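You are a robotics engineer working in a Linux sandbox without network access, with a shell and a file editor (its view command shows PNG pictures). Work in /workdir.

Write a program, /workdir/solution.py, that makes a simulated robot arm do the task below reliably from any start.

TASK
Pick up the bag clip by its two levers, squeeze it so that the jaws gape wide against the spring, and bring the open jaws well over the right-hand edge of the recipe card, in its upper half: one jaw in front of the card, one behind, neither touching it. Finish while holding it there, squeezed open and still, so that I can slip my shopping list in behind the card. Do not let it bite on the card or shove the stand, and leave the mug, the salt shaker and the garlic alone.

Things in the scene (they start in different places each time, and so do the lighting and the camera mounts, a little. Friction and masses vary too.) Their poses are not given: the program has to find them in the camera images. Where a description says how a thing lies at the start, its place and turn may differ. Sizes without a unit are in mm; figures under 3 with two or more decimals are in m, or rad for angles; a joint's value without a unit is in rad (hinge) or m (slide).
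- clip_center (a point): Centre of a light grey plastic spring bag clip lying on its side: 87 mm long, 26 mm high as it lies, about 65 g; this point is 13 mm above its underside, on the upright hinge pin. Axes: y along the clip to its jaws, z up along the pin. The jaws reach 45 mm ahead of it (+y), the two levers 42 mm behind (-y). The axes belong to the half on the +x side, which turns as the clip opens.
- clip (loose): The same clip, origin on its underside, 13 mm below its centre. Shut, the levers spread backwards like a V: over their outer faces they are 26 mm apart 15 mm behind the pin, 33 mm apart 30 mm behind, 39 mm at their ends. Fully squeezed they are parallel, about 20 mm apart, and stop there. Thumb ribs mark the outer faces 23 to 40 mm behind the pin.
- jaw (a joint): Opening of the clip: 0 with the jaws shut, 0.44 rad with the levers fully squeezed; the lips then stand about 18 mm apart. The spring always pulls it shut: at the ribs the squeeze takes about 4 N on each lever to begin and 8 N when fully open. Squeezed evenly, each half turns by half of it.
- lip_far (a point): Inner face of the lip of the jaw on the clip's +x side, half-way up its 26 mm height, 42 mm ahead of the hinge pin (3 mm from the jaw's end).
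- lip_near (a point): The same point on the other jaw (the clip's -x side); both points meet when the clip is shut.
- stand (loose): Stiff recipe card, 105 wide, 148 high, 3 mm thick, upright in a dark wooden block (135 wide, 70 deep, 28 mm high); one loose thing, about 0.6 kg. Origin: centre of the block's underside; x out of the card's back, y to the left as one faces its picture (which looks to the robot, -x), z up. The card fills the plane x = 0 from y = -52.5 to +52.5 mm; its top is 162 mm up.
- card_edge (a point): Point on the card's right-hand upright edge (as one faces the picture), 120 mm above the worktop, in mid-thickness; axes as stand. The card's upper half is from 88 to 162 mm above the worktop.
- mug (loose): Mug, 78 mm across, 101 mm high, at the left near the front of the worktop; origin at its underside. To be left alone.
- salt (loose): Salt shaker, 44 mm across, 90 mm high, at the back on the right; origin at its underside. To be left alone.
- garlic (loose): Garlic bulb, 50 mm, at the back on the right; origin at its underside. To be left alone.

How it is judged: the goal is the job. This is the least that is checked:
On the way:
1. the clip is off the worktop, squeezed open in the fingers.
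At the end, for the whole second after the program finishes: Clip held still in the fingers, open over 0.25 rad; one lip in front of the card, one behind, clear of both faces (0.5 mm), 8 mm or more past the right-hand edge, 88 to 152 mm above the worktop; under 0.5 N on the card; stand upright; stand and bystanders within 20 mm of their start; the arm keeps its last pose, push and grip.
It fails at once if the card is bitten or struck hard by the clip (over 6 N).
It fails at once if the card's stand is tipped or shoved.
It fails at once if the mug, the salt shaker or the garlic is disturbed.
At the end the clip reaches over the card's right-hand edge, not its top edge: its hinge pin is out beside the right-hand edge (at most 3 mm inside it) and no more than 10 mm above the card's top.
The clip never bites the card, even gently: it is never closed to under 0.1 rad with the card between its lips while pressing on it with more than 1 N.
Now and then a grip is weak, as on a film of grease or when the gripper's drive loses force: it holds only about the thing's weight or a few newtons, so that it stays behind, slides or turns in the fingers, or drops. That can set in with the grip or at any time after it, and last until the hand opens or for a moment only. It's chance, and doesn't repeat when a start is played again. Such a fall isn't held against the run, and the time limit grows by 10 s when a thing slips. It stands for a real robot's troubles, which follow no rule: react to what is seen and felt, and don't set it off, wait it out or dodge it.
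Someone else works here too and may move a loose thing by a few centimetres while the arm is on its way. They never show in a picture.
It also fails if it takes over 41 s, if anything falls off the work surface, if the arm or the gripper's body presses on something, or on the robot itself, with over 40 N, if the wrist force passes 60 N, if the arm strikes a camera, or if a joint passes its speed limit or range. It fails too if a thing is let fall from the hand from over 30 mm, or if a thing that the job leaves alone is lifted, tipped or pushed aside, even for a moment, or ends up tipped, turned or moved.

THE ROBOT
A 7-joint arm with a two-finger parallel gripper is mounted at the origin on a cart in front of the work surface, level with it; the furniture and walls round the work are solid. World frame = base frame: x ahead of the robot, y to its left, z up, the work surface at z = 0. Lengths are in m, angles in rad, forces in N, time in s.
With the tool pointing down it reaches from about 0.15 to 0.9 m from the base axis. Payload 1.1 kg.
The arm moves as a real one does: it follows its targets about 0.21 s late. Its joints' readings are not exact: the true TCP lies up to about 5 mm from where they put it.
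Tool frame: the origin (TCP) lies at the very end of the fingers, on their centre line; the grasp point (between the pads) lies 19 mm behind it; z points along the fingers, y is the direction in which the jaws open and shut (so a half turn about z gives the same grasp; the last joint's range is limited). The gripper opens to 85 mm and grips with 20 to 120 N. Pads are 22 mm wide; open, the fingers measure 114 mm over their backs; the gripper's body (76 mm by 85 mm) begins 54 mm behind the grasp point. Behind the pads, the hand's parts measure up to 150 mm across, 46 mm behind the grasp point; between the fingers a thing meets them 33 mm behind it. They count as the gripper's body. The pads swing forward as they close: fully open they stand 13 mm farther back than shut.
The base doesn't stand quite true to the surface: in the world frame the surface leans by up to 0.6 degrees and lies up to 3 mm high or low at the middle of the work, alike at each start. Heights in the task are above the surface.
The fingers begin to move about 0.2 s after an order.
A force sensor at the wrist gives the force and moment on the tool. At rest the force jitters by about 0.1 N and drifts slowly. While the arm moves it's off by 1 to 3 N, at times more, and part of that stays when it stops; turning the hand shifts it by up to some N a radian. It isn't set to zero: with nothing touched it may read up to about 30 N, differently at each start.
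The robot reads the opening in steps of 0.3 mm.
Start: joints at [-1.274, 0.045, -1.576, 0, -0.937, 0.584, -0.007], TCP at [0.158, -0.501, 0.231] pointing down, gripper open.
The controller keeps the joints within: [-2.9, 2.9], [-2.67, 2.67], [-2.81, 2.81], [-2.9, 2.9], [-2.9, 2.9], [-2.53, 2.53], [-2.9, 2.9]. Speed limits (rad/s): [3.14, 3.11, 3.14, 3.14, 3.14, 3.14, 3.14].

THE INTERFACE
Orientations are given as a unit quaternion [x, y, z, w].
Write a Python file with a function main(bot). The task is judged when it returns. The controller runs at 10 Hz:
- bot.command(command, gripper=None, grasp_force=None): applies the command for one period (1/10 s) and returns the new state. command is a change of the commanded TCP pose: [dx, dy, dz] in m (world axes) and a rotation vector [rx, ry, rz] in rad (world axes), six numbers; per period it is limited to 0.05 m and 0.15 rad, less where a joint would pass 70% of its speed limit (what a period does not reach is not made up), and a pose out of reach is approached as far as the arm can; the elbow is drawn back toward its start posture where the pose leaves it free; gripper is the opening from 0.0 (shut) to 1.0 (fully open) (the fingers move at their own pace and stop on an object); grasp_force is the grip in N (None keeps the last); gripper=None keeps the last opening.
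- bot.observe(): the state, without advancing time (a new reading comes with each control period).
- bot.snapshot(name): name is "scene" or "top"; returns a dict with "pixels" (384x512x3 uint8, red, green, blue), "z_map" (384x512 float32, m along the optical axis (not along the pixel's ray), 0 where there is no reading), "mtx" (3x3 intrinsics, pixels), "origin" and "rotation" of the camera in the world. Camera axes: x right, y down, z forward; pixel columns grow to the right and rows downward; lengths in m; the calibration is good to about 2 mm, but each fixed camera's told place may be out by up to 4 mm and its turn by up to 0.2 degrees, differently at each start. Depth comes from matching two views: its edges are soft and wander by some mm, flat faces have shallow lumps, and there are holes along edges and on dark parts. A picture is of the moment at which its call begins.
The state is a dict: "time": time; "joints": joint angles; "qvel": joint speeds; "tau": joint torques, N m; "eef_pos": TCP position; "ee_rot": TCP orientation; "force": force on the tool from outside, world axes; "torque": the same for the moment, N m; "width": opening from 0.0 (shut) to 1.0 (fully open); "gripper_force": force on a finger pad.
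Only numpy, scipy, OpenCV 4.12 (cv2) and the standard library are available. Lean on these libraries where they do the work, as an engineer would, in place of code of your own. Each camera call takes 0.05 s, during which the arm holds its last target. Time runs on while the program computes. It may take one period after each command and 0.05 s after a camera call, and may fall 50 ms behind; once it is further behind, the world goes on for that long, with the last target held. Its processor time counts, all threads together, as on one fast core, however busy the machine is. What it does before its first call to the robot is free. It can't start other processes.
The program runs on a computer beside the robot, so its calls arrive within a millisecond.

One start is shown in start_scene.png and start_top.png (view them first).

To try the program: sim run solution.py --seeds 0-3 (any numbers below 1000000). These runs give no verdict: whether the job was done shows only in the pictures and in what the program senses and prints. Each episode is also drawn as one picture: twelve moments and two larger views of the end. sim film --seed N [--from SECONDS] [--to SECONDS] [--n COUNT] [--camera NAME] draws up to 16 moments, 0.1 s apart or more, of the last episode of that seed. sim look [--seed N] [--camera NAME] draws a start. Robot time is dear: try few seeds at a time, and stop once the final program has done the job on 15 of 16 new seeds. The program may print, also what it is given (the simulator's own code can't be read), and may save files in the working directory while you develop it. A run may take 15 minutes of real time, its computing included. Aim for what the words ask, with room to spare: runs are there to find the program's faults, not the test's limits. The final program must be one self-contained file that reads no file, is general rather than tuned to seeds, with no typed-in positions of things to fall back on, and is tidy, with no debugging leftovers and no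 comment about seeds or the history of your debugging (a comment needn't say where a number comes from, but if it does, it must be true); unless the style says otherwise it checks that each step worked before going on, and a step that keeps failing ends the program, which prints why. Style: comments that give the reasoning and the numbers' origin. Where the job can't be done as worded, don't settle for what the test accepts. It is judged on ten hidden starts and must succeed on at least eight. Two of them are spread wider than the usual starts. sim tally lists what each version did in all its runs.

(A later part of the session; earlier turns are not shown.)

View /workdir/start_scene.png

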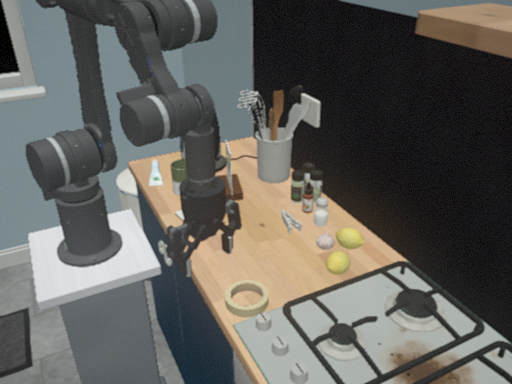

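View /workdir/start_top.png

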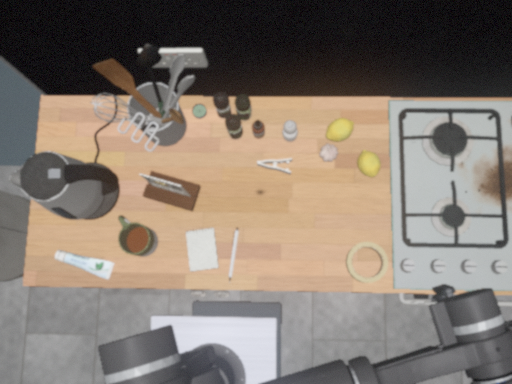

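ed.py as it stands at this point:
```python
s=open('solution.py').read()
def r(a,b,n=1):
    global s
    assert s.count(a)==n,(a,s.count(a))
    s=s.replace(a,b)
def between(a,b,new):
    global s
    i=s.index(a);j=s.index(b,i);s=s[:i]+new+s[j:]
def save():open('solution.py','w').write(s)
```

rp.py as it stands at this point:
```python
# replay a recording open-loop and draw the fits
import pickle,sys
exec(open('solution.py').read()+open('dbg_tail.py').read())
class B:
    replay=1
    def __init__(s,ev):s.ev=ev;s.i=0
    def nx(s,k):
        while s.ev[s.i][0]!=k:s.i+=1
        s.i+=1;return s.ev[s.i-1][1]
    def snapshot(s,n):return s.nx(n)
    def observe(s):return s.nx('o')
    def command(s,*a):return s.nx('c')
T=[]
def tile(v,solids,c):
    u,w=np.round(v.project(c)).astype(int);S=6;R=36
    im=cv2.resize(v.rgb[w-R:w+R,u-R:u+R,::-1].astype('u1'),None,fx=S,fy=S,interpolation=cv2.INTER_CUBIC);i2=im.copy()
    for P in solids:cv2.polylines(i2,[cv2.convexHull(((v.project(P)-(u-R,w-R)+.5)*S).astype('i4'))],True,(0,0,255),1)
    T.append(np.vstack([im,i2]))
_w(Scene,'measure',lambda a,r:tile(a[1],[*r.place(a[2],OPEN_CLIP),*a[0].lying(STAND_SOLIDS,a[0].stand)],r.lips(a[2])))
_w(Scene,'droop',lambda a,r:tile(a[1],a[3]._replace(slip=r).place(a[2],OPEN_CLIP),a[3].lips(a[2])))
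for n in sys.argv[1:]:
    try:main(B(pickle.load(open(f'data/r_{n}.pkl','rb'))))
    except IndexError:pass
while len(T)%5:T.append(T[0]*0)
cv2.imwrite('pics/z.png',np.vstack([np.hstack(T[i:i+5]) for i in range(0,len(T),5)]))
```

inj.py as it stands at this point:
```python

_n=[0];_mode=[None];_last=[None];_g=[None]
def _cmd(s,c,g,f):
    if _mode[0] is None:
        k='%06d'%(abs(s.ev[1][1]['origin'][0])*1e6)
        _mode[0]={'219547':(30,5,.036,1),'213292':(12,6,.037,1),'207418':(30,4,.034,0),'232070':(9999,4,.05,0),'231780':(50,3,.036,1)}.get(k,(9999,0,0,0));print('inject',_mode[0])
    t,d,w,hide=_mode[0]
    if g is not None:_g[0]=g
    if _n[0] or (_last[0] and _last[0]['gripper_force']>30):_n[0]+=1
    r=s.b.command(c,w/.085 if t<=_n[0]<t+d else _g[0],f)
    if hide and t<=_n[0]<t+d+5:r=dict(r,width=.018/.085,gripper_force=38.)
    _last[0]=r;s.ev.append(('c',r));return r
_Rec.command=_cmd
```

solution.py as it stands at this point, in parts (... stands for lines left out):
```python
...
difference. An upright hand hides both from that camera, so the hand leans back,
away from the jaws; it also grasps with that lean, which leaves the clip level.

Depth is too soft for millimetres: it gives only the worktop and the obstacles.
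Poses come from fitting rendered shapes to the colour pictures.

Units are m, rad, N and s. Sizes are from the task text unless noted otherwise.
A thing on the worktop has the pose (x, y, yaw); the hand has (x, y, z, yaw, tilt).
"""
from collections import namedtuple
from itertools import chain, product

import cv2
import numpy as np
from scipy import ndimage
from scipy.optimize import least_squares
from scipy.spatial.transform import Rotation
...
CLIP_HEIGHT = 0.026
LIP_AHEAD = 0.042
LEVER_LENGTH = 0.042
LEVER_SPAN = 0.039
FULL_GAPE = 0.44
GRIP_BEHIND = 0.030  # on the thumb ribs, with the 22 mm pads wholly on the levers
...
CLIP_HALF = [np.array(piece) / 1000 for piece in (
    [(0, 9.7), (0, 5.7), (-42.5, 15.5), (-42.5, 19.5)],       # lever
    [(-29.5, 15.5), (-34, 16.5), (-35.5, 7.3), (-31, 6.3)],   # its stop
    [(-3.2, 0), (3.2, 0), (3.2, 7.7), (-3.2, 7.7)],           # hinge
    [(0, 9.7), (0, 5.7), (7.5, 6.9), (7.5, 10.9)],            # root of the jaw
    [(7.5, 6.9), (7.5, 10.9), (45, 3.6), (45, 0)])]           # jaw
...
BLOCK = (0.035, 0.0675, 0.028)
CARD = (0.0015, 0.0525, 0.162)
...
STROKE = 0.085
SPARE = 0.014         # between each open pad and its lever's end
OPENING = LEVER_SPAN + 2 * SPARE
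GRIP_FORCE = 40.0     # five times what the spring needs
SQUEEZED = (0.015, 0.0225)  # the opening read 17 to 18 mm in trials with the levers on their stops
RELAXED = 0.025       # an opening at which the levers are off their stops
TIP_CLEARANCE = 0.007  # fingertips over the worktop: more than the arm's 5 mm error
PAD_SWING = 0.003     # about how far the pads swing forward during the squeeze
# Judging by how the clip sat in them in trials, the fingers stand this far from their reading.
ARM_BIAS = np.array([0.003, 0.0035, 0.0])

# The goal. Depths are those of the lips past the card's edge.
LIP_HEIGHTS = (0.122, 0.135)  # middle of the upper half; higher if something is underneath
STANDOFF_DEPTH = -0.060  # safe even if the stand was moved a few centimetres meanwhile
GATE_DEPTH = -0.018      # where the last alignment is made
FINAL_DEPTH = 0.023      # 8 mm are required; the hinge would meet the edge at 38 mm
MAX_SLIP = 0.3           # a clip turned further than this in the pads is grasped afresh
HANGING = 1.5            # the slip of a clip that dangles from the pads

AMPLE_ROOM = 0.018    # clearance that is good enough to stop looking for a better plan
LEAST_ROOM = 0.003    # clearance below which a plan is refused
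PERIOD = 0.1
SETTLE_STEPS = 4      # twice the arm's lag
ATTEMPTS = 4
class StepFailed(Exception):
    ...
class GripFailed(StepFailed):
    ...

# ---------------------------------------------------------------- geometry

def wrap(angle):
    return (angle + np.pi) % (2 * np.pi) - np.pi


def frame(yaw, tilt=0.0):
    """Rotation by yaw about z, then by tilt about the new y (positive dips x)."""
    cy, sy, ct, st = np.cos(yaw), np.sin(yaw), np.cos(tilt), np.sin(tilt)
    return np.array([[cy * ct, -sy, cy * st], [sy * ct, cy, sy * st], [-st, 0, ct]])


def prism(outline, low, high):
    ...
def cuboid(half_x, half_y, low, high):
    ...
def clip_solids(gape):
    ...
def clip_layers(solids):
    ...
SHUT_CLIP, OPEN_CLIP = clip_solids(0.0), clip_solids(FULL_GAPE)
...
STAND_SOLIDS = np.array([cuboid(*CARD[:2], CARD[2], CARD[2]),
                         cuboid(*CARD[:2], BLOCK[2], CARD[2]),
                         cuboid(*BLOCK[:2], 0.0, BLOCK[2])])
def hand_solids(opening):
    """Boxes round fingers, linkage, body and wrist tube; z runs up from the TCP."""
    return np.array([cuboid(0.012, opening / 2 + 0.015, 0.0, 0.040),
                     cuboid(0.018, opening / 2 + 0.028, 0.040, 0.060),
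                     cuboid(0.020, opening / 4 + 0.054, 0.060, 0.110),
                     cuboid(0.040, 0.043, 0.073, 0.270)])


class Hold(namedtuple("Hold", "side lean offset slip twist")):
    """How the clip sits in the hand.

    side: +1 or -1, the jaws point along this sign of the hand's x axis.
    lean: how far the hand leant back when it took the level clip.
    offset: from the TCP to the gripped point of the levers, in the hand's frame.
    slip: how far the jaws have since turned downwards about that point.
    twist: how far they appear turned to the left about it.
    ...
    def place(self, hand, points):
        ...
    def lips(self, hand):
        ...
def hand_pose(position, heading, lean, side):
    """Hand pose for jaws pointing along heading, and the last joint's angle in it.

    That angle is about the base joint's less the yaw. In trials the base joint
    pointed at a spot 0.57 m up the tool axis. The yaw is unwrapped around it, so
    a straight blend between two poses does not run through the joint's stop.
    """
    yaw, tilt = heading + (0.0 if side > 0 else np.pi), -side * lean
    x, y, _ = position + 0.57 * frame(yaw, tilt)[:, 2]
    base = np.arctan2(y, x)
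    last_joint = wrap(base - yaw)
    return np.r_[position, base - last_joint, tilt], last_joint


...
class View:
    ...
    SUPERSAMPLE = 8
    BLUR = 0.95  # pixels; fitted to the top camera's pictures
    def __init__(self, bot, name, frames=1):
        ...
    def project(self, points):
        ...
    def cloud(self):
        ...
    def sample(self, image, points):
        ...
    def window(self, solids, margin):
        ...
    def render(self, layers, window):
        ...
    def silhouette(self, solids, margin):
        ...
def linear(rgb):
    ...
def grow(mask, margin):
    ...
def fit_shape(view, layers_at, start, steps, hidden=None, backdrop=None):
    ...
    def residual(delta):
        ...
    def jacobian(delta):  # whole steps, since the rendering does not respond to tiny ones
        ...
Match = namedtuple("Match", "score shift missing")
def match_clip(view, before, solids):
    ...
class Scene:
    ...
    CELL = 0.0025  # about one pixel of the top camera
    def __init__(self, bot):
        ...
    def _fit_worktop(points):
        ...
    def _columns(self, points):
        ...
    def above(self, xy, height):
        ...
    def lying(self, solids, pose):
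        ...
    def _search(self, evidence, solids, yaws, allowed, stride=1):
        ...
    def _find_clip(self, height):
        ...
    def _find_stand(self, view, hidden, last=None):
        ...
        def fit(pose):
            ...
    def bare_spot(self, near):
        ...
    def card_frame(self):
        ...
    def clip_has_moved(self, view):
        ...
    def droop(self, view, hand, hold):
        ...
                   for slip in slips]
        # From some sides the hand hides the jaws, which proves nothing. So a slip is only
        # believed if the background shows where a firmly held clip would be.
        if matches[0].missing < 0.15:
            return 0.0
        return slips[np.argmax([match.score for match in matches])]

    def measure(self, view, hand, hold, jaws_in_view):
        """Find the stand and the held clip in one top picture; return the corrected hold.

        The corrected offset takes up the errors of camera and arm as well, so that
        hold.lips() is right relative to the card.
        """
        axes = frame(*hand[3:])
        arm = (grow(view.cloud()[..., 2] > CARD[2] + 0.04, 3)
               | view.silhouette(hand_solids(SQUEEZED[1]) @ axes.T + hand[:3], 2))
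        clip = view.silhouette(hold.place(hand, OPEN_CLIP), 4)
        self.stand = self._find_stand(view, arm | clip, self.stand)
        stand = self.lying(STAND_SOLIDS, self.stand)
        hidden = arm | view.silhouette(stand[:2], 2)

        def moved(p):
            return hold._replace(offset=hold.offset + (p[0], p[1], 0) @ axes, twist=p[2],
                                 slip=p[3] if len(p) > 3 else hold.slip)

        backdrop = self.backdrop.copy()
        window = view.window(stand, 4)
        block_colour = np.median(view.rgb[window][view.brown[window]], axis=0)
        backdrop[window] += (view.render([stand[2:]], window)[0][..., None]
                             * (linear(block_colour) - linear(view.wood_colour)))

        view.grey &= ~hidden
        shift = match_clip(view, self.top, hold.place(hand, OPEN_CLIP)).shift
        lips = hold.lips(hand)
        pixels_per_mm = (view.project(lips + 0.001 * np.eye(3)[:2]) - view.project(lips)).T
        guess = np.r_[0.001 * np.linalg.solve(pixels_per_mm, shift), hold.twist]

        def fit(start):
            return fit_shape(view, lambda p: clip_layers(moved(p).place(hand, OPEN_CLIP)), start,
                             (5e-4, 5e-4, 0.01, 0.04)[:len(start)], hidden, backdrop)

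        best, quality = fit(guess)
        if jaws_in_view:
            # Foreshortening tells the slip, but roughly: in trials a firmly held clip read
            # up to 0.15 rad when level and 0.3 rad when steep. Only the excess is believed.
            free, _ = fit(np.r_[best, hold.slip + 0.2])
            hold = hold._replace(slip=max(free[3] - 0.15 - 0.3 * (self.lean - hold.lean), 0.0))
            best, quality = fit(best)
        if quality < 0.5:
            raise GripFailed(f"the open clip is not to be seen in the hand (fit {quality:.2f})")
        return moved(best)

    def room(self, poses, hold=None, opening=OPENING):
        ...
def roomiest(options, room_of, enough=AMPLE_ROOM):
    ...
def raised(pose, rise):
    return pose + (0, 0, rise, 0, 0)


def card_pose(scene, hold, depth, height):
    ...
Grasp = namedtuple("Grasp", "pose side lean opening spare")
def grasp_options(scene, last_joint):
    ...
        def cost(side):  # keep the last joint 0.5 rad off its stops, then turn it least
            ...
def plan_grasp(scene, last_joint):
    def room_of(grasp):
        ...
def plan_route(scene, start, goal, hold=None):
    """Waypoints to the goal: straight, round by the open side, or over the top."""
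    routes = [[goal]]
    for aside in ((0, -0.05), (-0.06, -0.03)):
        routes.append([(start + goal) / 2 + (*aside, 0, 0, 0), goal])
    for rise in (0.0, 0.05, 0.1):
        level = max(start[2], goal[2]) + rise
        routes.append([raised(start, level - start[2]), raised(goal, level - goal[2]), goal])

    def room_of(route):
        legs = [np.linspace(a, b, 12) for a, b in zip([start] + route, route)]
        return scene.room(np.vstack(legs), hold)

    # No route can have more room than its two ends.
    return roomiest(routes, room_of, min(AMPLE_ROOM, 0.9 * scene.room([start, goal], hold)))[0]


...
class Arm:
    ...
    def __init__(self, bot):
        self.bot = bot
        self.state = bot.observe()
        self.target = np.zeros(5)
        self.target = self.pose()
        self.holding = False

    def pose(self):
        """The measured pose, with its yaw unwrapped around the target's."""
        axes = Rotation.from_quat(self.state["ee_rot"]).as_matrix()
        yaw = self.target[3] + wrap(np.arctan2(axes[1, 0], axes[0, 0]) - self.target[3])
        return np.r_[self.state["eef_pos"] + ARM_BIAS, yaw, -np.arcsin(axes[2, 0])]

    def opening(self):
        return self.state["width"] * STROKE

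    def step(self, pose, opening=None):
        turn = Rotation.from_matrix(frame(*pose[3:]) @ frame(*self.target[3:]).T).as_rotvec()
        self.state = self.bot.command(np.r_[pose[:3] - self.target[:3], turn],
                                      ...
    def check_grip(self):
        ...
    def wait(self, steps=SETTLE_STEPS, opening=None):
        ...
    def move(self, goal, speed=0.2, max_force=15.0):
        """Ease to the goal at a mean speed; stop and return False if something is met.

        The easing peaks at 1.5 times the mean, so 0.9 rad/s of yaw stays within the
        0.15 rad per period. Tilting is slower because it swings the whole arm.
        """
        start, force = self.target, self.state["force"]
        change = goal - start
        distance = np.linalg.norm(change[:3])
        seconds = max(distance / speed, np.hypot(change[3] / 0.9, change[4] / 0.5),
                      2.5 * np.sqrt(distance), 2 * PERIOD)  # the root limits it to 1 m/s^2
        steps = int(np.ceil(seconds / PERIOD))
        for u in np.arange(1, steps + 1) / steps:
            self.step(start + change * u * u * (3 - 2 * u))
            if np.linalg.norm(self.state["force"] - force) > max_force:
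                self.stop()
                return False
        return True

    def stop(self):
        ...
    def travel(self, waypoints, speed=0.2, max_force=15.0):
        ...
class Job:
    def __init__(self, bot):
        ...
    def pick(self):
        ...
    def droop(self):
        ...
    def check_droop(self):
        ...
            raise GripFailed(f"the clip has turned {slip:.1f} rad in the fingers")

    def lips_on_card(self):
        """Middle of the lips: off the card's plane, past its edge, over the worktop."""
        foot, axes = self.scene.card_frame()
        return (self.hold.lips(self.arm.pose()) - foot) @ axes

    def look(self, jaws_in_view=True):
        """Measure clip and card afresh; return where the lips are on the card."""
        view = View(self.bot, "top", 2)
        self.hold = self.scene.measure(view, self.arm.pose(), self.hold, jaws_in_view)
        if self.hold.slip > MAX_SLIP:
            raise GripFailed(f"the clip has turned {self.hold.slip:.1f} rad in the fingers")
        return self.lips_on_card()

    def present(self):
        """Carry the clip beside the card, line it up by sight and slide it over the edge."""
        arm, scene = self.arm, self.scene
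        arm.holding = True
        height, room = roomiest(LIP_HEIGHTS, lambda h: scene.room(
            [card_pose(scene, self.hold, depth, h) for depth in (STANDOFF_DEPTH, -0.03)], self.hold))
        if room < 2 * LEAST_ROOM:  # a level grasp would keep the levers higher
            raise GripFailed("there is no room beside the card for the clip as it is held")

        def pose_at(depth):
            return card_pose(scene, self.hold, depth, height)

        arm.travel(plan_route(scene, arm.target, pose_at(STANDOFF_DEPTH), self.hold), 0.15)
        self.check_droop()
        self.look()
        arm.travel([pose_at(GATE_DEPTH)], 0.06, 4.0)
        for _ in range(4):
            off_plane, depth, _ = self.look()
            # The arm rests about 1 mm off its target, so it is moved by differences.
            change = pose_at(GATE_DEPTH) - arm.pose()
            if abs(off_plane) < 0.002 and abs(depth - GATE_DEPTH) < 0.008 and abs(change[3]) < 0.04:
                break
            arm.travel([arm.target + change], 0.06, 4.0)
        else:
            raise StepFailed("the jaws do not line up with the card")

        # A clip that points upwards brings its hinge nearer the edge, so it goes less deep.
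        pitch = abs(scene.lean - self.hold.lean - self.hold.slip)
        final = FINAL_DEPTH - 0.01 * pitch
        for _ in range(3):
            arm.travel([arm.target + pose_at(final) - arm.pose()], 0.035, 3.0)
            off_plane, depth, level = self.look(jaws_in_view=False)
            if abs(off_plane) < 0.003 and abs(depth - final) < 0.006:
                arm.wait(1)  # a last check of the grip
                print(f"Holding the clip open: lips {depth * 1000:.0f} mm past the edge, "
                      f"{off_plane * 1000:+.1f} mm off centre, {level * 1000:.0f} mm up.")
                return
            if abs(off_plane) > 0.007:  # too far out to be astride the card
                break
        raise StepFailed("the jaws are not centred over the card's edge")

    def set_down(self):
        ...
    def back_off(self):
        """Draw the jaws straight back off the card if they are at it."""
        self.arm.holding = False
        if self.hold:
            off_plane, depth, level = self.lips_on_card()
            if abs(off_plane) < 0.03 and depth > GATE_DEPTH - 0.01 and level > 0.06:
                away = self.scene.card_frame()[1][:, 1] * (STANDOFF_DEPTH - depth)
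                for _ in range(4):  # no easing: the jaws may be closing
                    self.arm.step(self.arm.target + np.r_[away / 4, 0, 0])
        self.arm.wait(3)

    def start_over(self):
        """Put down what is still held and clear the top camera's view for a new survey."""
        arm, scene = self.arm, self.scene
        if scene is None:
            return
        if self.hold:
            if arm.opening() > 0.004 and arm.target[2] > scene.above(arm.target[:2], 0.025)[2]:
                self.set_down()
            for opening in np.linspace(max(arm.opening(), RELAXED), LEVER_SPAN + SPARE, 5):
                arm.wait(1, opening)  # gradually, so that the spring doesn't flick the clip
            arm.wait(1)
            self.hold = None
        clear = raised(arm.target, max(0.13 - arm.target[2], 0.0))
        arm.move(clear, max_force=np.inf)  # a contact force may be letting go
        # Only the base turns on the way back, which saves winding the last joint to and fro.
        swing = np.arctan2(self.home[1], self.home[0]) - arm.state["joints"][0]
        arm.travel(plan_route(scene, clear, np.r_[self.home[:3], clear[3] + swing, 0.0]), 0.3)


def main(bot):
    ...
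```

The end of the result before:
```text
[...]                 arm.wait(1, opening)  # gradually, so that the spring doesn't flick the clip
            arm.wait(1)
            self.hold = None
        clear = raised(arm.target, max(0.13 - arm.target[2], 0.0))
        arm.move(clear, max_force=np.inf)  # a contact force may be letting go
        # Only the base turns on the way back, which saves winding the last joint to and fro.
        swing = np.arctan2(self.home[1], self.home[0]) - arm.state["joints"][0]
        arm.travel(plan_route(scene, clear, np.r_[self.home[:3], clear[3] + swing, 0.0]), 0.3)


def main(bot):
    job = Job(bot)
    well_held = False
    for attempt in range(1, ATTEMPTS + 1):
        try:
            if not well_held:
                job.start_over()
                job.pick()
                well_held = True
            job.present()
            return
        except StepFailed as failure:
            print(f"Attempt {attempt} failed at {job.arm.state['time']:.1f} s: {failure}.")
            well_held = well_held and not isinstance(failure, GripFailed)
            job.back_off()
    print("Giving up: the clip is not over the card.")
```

```bash
cd /workdir; python3 -c "
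import cv2;a=cv2.imread('pics/film_34_1.png');import numpy as np
cv2.imwrite('pics/z1.png',cv2.resize(np.hstack([a[820:940,150:300],a[810:930,830:980]]),None,fx=6,fy=6,interpolation=2))"
cat > v3.py <<'E'
import sys
src=open('rp.py').read().split("_w(Scene,'measure'")[0];exec(src)
_w(globals(),'fit_shape',lambda a,r:len(r[0])==4 and print('   free',r[0],'%.3f'%r[1]))
for n in sys.argv[1:]:
    try:main(B(pickle.load(open(f'data/r_{n}.pkl','rb'))))
    except IndexError:pass
E
python3 v3.py 231780 213292 232070
```

View /workdir/pics/z1.png

```text
clip [ 0.463 -0.295  5.957] stand [0.503 0.15  0.356] grasp [1.    0.414 0.067 0.014] L 0.41 room 0.063 [0.96, 0.96, 0.92]
   free [-0.006  0.009  0.003 -0.034] 0.935
 look 10.1 [ -1.9 -50.7 123.1] off [ 8.8  2.1 -4. ] slip 0.00 tw -0.005 [0.96, 0.96, 0.93, 0.93, 0.93] F [ 0.5 -6.7 -3.8]
   free [ 0.    -0.004  0.057  0.115] 0.952
 look 11.3 [ -8.  -22.1 122.7] off [ 6.1  3.5 -2.9] slip 0.00 tw 0.084 [0.96, 0.96, 0.95, 0.95, 0.95] F [ 0.4 -6.4 -3.9]
   free [ 0.    -0.001  0.062  0.099] 0.961
 look 12.0 [ -1.  -17.1 122.3] off [ 5.9  3.8 -2.8] slip 0.00 tw 0.089 [0.96, 0.96, 0.96, 0.96, 0.96] F [ 0.5 -7.  -3.7]
 look 13.7 [ -0.6  22.3 121.7] off [ 5.8  3.4 -2.8] slip 0.00 tw 0.095 [0.96, 0.96, 0.93] F [-0.2 -7.6 -3.6]
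Holding the clip open: lips 22 mm past the edge, -0.6 mm off centre, 122 mm up.
clip [ 0.475 -0.264  2.996] stand [ 0.463  0.088 -0.258] grasp [-1.     0.292  0.067  0.014] L 0.39 room 0.027 [0.96, 0.96, 0.95]
 droop 7.1 0.8
Attempt 1 failed at 7.1 s: the clip has turned 0.8 rad in the fingers.
 droop 8.6 1.5
clip [ 0.458 -0.252  3.167] stand [ 0.463  0.089 -0.258] grasp [-1.     0.39   0.067  0.014] L 0.39 room 0.026 [0.96, 0.96, 0.95]
   free [-0.     0.001  0.019 -0.077] 0.968
 look 24.7 [ -0.9 -60.4 123.2] off [-0.7 -0.5  0.3] slip 0.00 tw 0.006 [0.96, 0.96, 0.96, 0.97, 0.96] F [ 3.3 10.4 -2.6]
   free [ 0.     0.002  0.026 -0.135] 0.970
 look 26.1 [  0.2 -17.5 122.6] off [-1.5 -0.5 -0.1] slip 0.00 tw 0.007 [0.96, 0.96, 0.97, 0.97, 0.97] F [ 2.9 10.5 -3. ]
 look 27.8 [  0.   23.7 122. ] off [-1.8  1.1 -0.2] slip 0.00 tw 0.028 [0.96, 0.96, 0.98] F [ 2.8 10.3 -3.2]
Holding the clip open: lips 24 mm past the edge, +0.0 mm off centre, 122 mm up.
clip [ 0.446 -0.1    4.6  ] stand [ 0.533  0.163 -0.192] grasp [-1.     0.425  0.067  0.014] L 0.43 room 0.086 [0.93, 0.93, 0.97]
Attempt 1 failed at 4.9 s: the clip was moved.
clip [ 0.428 -0.127  4.602] stand [ 0.533  0.163 -0.192] grasp [-1.     0.425  0.067  0.014] L 0.43 room 0.092 [0.93, 0.93, 0.95]
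   free [ 0.006  0.004 -0.049 -0.119] 0.966
 look 19.6 [  9.8 -56.6 122.7] off [-3.1  4.8 -1.4] slip 0.00 tw -0.070 [0.92, 0.92, 0.96, 0.97, 0.96] F [-1.7 17.9  4.5]
   free [-0.     0.001 -0.043 -0.145] 0.973
 look 20.9 [  0.1 -18.4 122.7] off [-3.   4.9 -1.4] slip 0.00 tw -0.067 [0.92, 0.92, 0.97, 0.97, 0.97] F [-1.7 17.5  4.4]
 look 22.6 [  0.2  23.2 121.9] off [-3.   5.  -1.4] slip 0.00 tw -0.070 [0.92, 0.92, 0.96] F [-1.7 17.7  4.6]
Holding the clip open: lips 23 mm past the edge, +0.2 mm off centre, 122 mm up.
```

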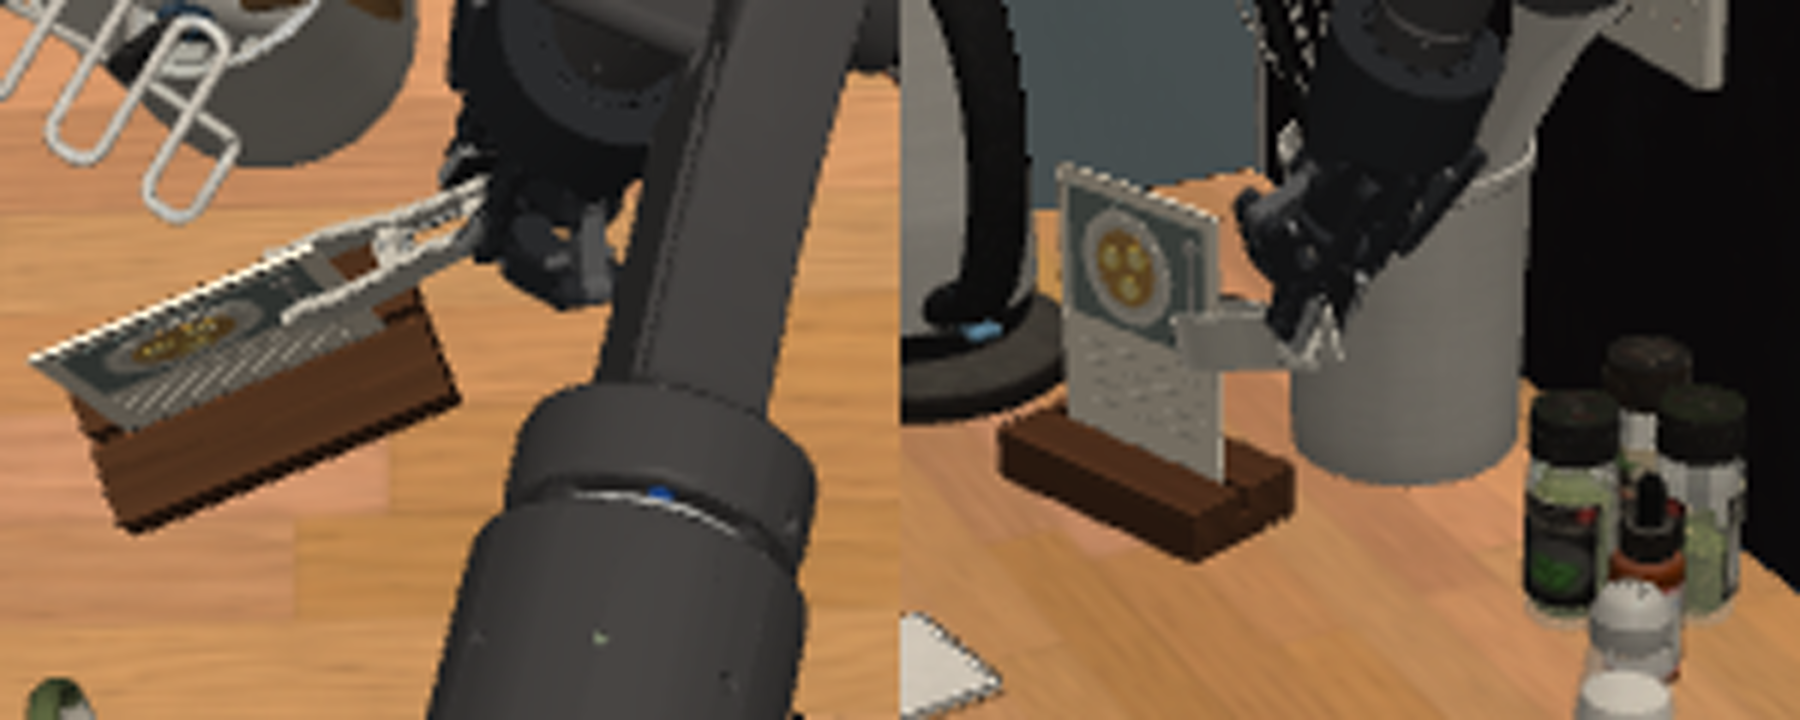

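```bash
cd /workdir; python3 - <<'E'
from ed import *
between("def frame(","def prism",'''def frame(yaw, tilt=0.0, roll=0.0):
    """Rotation by yaw about z, tilt about the new y (positive dips x), roll about the new x."""
    return Rotation.from_euler("ZYX", (yaw, tilt, roll)).as_matrix()


''')
r("(x, y, z, yaw, tilt).","(x, y, z, yaw, tilt, roll).")
r("base - last_joint, tilt]","base - last_joint, tilt, 0.0]")
r("(0, 0, rise, 0, 0)","(0, 0, rise, 0, 0, 0)")
r("(*aside, 0, 0, 0)","(*aside, 0, 0, 0, 0)")
r("np.zeros(5)","np.zeros(6)")
r("np.r_[away / 4, 0, 0]","np.r_[away / 4, 0, 0, 0]")
r("clear[3] + swing, 0.0]","clear[3] + swing, 0, 0]")
between('        axes = Rotation.from_quat(self.state["ee_rot"])',"    def opening",'''        yaw, tilt, roll = Rotation.from_quat(self.state["ee_rot"]).as_euler("ZYX")
        yaw = self.target[3] + wrap(yaw - self.target[3])
        # The tool's z points along the fingers, the hand's z the other way.
        return np.r_[self.state["eef_pos"] + ARM_BIAS, yaw, tilt, wrap(roll - np.pi)]

''')
r("np.hypot(change[3] / 0.9, change[4] / 0.5)","np.linalg.norm(change[3:] / (0.9, 0.5, 0.4))")
r("def measure(self, view, hand, hold, jaws_in_view):","def measure(self, view, hand, hold, angle):")
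r('''hold.lips() is right relative to the card.
''','''hold.lips() is right relative to the card. One picture cannot tell twist from
        slip, so only the one named by angle is fitted.
''')
between("            return hold._replace(offset=hold.offset + (p[0]","\n        backdrop = self.backdrop","            return hold._replace(offset=hold.offset + (p[0], p[1], 0) @ axes, **{angle: p[2]})\n")
between("        guess = np.r_[0.001","        if quality < 0.5:",'''        best = np.r_[0.001 * np.linalg.solve(pixels_per_mm, shift), getattr(hold, angle)]
        steps = (5e-4, 5e-4, 0.01 if angle == "twist" else 0.04)
        for _ in range(2):  # the second pass picks its pixels around a good pose
            best, quality = fit_shape(view, lambda p: clip_layers(moved(p).place(hand, OPEN_CLIP)),
                                      best, steps, hidden, backdrop)
''')
r("if quality < 0.5:","if quality < 0.7:  # right fits gave 0.8 or more in trials")
r("def look(self, jaws_in_view=True):",'def look(self, angle):')
r("self.hold, jaws_in_view)","self.hold, angle)")
r("if self.hold.slip > MAX_SLIP:","if abs(self.hold.slip) > MAX_SLIP:")
between("        arm.travel(plan_route(scene, arm.target, pose_at(STANDOFF","        for _ in range(4):\n            off",'''        # Seen obliquely, drooping jaws look twisted. So the first look is taken with the
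        # hand rolled until the camera is in the plane in which the clip could droop, and
        # shows the twist alone. Whatever more shows in the later, oblique looks is droop.
        standoff = pose_at(STANDOFF_DEPTH)
        _, aside, up = (scene.top.origin - standoff[:3]) @ frame(*standoff[3:])
        standoff[5] = np.arctan2(-aside, up)
        arm.travel(plan_route(scene, arm.target, standoff, self.hold), 0.15)
        self.check_droop()
        self.look("twist")
        arm.travel([pose_at(GATE_DEPTH)], 0.05, 6.0)
''')
r("= self.look()",'= self.look("slip")');r("self.look(jaws_in_view=False)",'self.look("slip")')
r("twist: how far they appear turned","twist: how far they are turned")
save()
E
sed -i "s/'213292':(12,6,.037,1),//; s/'219547':(30,5,.036,1),//;s/'231780':(50/'231780':(38/" inj.py
cat solution.py dbg_tail.py inj.py > dbg.py; sim run dbg.py --seeds 1,6,7,11
```

```text
seed 1: ran (14.69 s, 0.24 s of it while the program computed)
  peaks (forces smoothed over 0.04 s; joint_speed as a share of its limit): {'wrist_N': 11.89, 'joint_speed': 0.34}
  printed:
    clip [ 0.463 -0.295  5.957] stand [0.503 0.15  0.356] grasp [1.    0.414 0.067 0.014] L 0.41 room 0.063 [0.96, 0.96, 0.92]
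    inject (38, 3, 0.036, 1)
     look 10.1 [  6.7 -51.4 124.1] off [ 8.6  2.4 -3.4] slip 0.00 tw 0.004 [0.96, 0.96, 0.96, 0.96] F [ 0.5 -6.9 -3.7]
     look 11.5 [ -0.9 -19.  118. ] off [ 8.   3.3 -3.2] slip 0.07 tw 0.004 [0.96, 0.96, 0.96, 0.96] F [ 0.6 -6.7 -3.9]
     look 13.2 [  0.   22.  120.2] off [ 7.9  2.7 -3.1] slip 0.09 tw 0.004 [0.96, 0.96, 0.93, 0.93] F [ 0.5 -6.6 -3.9]
    Holding the clip open: lips 22 mm past the edge, +0.0 mm off centre, 120 mm up.
    data/r_231780.pkl max|j7| 2.44
seed 6: ran (15.19 s, 0.24 s of it while the program computed)
  peaks (forces smoothed over 0.04 s; joint_speed as a share of its limit): {'wrist_N': 17.48, 'joint_speed': 0.29}
  printed:
    clip [ 0.433 -0.113  3.759] stand [0.472 0.086 0.038] grasp [-1.    -0.001  0.067  0.014] L 0.39 room 0.023 [0.93, 0.93, 0.93]
    inject (9999, 0, 0, 0)
     look 10.6 [ -1.1 -61.9 135.8] off [-1.7 -1.   5.4] slip 0.00 tw -0.015 [0.93, 0.93, 0.94, 0.95] F [-4.4  9.9  0.8]
     look 12.1 [ -0.5 -16.2 127.7] off [-1.1 -1.5  5.6] slip 0.12 tw -0.015 [0.92, 0.92, 0.96, 0.96] F [-4.2 10.3  0.6]
     look 13.7 [ -0.8  20.5 139.3] off [-2.4 -2.3  5.1] slip 0.05 tw -0.015 [0.93, 0.93, 0.97, 0.96] F [-4.1 10.   0.4]
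    Holding the clip open: lips 21 mm past the edge, -0.8 mm off centre, 139 mm up.
    data/r_214577.pkl max|j7| 1.07
seed 7: ran (13.54 s, 0.19 s of it while the program computed)
  peaks (forces smoothed over 0.04 s; joint_speed as a share of its limit): {'wrist_N': 12.19, 'joint_speed': 0.33}
  printed:
    clip [ 0.421 -0.218  0.368] stand [ 0.455  0.088 -0.217] grasp [1.    0.381 0.067 0.014] L 0.38 room 0.076 [0.95, 0.95, 0.93]
    inject (9999, 0, 0, 0)
     look 9.0 [ -2.2 -59.  122.7] off [ 2.7  1.4 -0.3] slip 0.00 tw 0.068 [0.95, 0.95, 0.97, 0.97] F [ 1.6 -7.2 -0.1]
     look 10.3 [ -0.8 -18.4 128.3] off [ 3.   2.4 -0.5] slip -0.08 tw 0.068 [0.95, 0.95, 0.96, 0.97] F [ 1.3 -7.5 -0.1]
     look 12.0 [  0.3  22.4 119.8] off [ 2.7  2.1 -0.3] slip -0.05 tw 0.068 [0.96, 0.96, 0.96, 0.96] F [ 1.5 -7.4 -0.3]
    Holding the clip open: lips 22 mm past the edge, +0.3 mm off centre, 120 mm up.
    data/r_233049.pkl max|j7| 2.09
seed 11: ran (17.36 s, 0.41 s of it while the program computed)
  peaks (forces smoothed over 0.04 s; joint_speed as a share of its limit): {'wrist_N': 13.23, 'joint_speed': 0.28}
  printed:
    clip [ 0.379 -0.192  4.694] stand [ 0.47  -0.083  0.075] grasp [-1.     0.313  0.062  0.009] L 0.31 room 0.015 [0.96, 0.96, 0.92]
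    inject (9999, 0, 0, 0)
     look 12.7 [-10.4 -62.1 121.3] off [ 1.  -5.8  3. ] slip 0.00 tw 0.128 [0.96, 0.96, 0.96, 0.96] F [-6.2  3.7 -5.6]
     look 14.2 [ -0.2 -17.4 122.2] off [-0.1 -6.2  2.6] slip 0.01 tw 0.128 [0.96, 0.96, 0.95, 0.95] F [-6.3  3.5 -5.3]
     look 15.9 [ -0.2  22.6 120.5] off [ 0.6 -6.1  2.8] slip 0.03 tw 0.128 [0.97, 0.97, 0.96, 0.96] F [-6.   3.5 -4.9]
    Holding the clip open: lips 23 mm past the edge, -0.2 mm off centre, 121 mm up.
    data/r_209386.pkl max|j7| 1.57
seed 1 drawn, picture: /workdir/pics/film_38_1.png
seed 6 drawn, picture: /workdir/pics/film_38_6.png
seed 7 drawn, picture: /workdir/pics/film_38_7.png
seed 11 drawn, picture: /workdir/pics/film_38_11.png
4 run
```

```bash
cd /workdir; sed -i 's/LIP_HEIGHTS = (0.122, 0.135)/LIP_HEIGHTS = (0.122, 0.132)/' solution.py; sed -i "s/'231780':(38/'231780':(50/;s/'207418':(30,4,.034,0),//" inj.py
cat > probe.py <<'E'

def _shift(a,r):a[0].scene.stand=a[0].scene.stand+(.022,.02,.1)
_w(Job,'pick',_shift)
def _probe(a,r):
    j=a[0];arm=j.arm
    if arm.state['time']>22:return
    n=j.scene.card_frame()[1][:,0];t0=arm.target.copy();p0=arm.pose()[:3];out=[]
    for sg in(1,-1):
        F=[]
        for _ in range(5):arm.wait(1);F.append(arm.state['force']@n)
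        f0=np.mean(F);tr=[]
        for i in range(40):
            arm.step(arm.target+np.r_[sg*n*.0003,0,0,0]);f=-sg*(arm.state['force']@n-f0);tr.append((round(float((arm.pose()[:3]-p0)@n*1e3),1),round(float(f),1)))
            if f>1.0 and i>3 and tr[-2][1]>.5:break
        print(' probe',tr[-5:]);arm.move(t0);arm.wait(3)
_w(Job,'present',_probe)
E
cat solution.py dbg_tail.py inj.py > dbg.py; sim run dbg.py --seeds 1;cat solution.py dbg_tail.py probe.py > dbg.py; sim run dbg.py --seeds 4,6,14
```

```text
seed 1: ran (14.87 s, 0.22 s of it while the program computed)
  peaks (forces smoothed over 0.04 s; joint_speed as a share of its limit): {'wrist_N': 11.91, 'joint_speed': 0.34}
  printed:
    clip [ 0.463 -0.295  5.957] stand [0.503 0.15  0.356] grasp [1.    0.414 0.067 0.014] L 0.41 room 0.063 [0.96, 0.96, 0.92]
    inject (50, 3, 0.036, 1)
     look 10.1 [  7.3 -51.6 124.4] off [ 8.5  2.6 -3.3] slip 0.00 tw -0.008 [0.96, 0.96, 0.97, 0.97] F [ 0.4 -6.8 -4. ]
     look 11.5 [ -1.8 -24.1 103.5] off [ 5.9  4.4 -2.2] slip 0.27 tw -0.008 [0.96, 0.96, 0.94, 0.94] F [ 0.9 -6.7 -3.9]
     look 13.4 [ -0.2  21.9 127.3] off [ 5.9  3.9 -2.2] slip 0.19 tw -0.008 [0.96, 0.96, 0.92, 0.92] F [ 0.7 -6.5 -3.5]
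    Holding the clip open: lips 22 mm past the edge, -0.2 mm off centre, 127 mm up.
    data/r_231780.pkl max|j7| 2.44
seed 1 drawn, picture: /workdir/pics/film_39_1.png
1 run
seed 4: ran (20.21 s, 0.26 s of it while the program computed)
  peaks (forces smoothed over 0.04 s; joint_speed as a share of its limit): {'wrist_N': 17.43, 'joint_speed': 0.31}
  printed:
    clip [ 0.435 -0.287  1.171] stand [ 0.495 -0.032 -0.338] grasp [-1.     0.335  0.067  0.014] L 0.34 room 0.039 [0.94, 0.94, 0.94]
     look 8.2 [ 29.3 -32.7 123.7] off [-2.8 -3.5  0.8] slip 0.00 tw -0.039 [0.96, 0.94, 0.96, 0.96] F [-8.9 -0.6 -3.8]
     look 9.5 [ -0.2 -17.5 129.4] off [-4.1 -4.   0.4] slip -0.09 tw -0.039 [0.95, 0.95, 0.95, 0.95] F [-9.2 -0.6 -3.2]
     look 11.2 [  1.6  20.9 111.9] off [-2.5 -2.4  0.9] slip 0.05 tw -0.039 [0.96, 0.96, 0.95, 0.95] F [-9.1 -0.4 -3.5]
    Holding the clip open: lips 21 mm past the edge, +1.6 mm off centre, 112 mm up.
     probe [(5.3, 0.1), (5.6, 0.1), (5.8, 0.2), (5.9, 0.7), (6.1, 1.3)]
     probe [(-6.9, -0.3), (-7.2, 0.2), (-7.4, 0.5), (-7.5, 0.8), (-7.6, 1.4)]
    data/r_233277.pkl max|j7| 1.21
seed 6: ran (29.37 s, 0.47 s of it while the program computed)
  peaks (forces smoothed over 0.04 s; joint_speed as a share of its limit): {'wrist_N': 18.45, 'joint_speed': 0.3}
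  printed:
    clip [ 0.433 -0.113  3.759] stand [0.472 0.086 0.038] grasp [-1.    -0.001  0.067  0.014] L 0.39 room 0.023 [0.93, 0.93, 0.93]
    Attempt 1 failed at 7.6 s: there is no room beside the card for the clip as it is held.
    clip [ 0.398 -0.133  3.273] stand [0.472 0.086 0.038] grasp [-1.     0.393  0.067  0.014] L 0.39 room 0.027 [0.93, 0.93, 0.95]
     look 24.6 [ 40.5 -43.2 124.2] off [ 1.9 -1.   1.6] slip 0.00 tw -0.013 [0.79, 0.94, 0.98, 0.98] F [-3.9 10.2  0.8]
     look 26.2 [ -1.5 -18.  125.7] off [ 1.7 -2.8  1.5] slip -0.04 tw -0.013 [0.92, 0.92, 0.97, 0.97] F [-4.  10.2  0.5]
     look 27.9 [  0.6  22.  116.8] off [ 2.4 -2.1  1.8] slip 0.03 tw -0.013 [0.93, 0.93, 0.95, 0.96] F [-4.1 10.4  0.7]
    Holding the clip open: lips 22 mm past the edge, +0.6 mm off centre, 117 mm up.
    data/r_214577.pkl max|j7| 1.08
seed 14: ran (22.4 s, 0.25 s of it while the program computed)
  peaks (forces smoothed over 0.04 s; joint_speed as a share of its limit): {'wrist_N': 13.8, 'joint_speed': 0.46}
  printed:
    clip [ 0.396 -0.178  5.757] stand [0.449 0.086 0.284] grasp [1.    0.388 0.067 0.014] L 0.39 room 0.100 [0.93, 0.93, 0.92]
     look 10.3 [ 45.5 -36.4 125. ] off [ 8.9  1.3 -3.6] slip 0.00 tw -0.017 [0.71, 0.94, 0.96, 0.96] F [ 5.1  4.3 -2.7]
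     look 11.9 [ -0.1 -17.4 126.7] off [ 9.9  1.5 -4. ] slip -0.05 tw -0.017 [0.93, 0.93, 0.96, 0.96] F [ 5.2  4.1 -3. ]
     look 13.6 [ -0.6  22.1 126.5] off [10.   1.9 -4. ] slip -0.12 tw -0.017 [0.94, 0.94, 0.96, 0.96] F [ 4.9  4.  -2.8]
    Holding the clip open: lips 22 mm past the edge, -0.6 mm off centre, 126 mm up.
     probe [(6.0, -0.1), (6.2, 0.0), (6.4, 0.5), (6.7, 1.4), (6.9, 1.5)]
     probe [(-5.7, -0.1), (-6.0, 0.1), (-6.3, 0.2), (-6.4, 0.6), (-6.6, 1.0)]
    data/r_207418.pkl max|j7| 2.52
seed 4 drawn, picture: /workdir/pics/film_42_4.png
seed 6 drawn, picture: /workdir/pics/film_42_6.png
seed 14 drawn, picture: /workdir/pics/film_42_14.png
3 run
```

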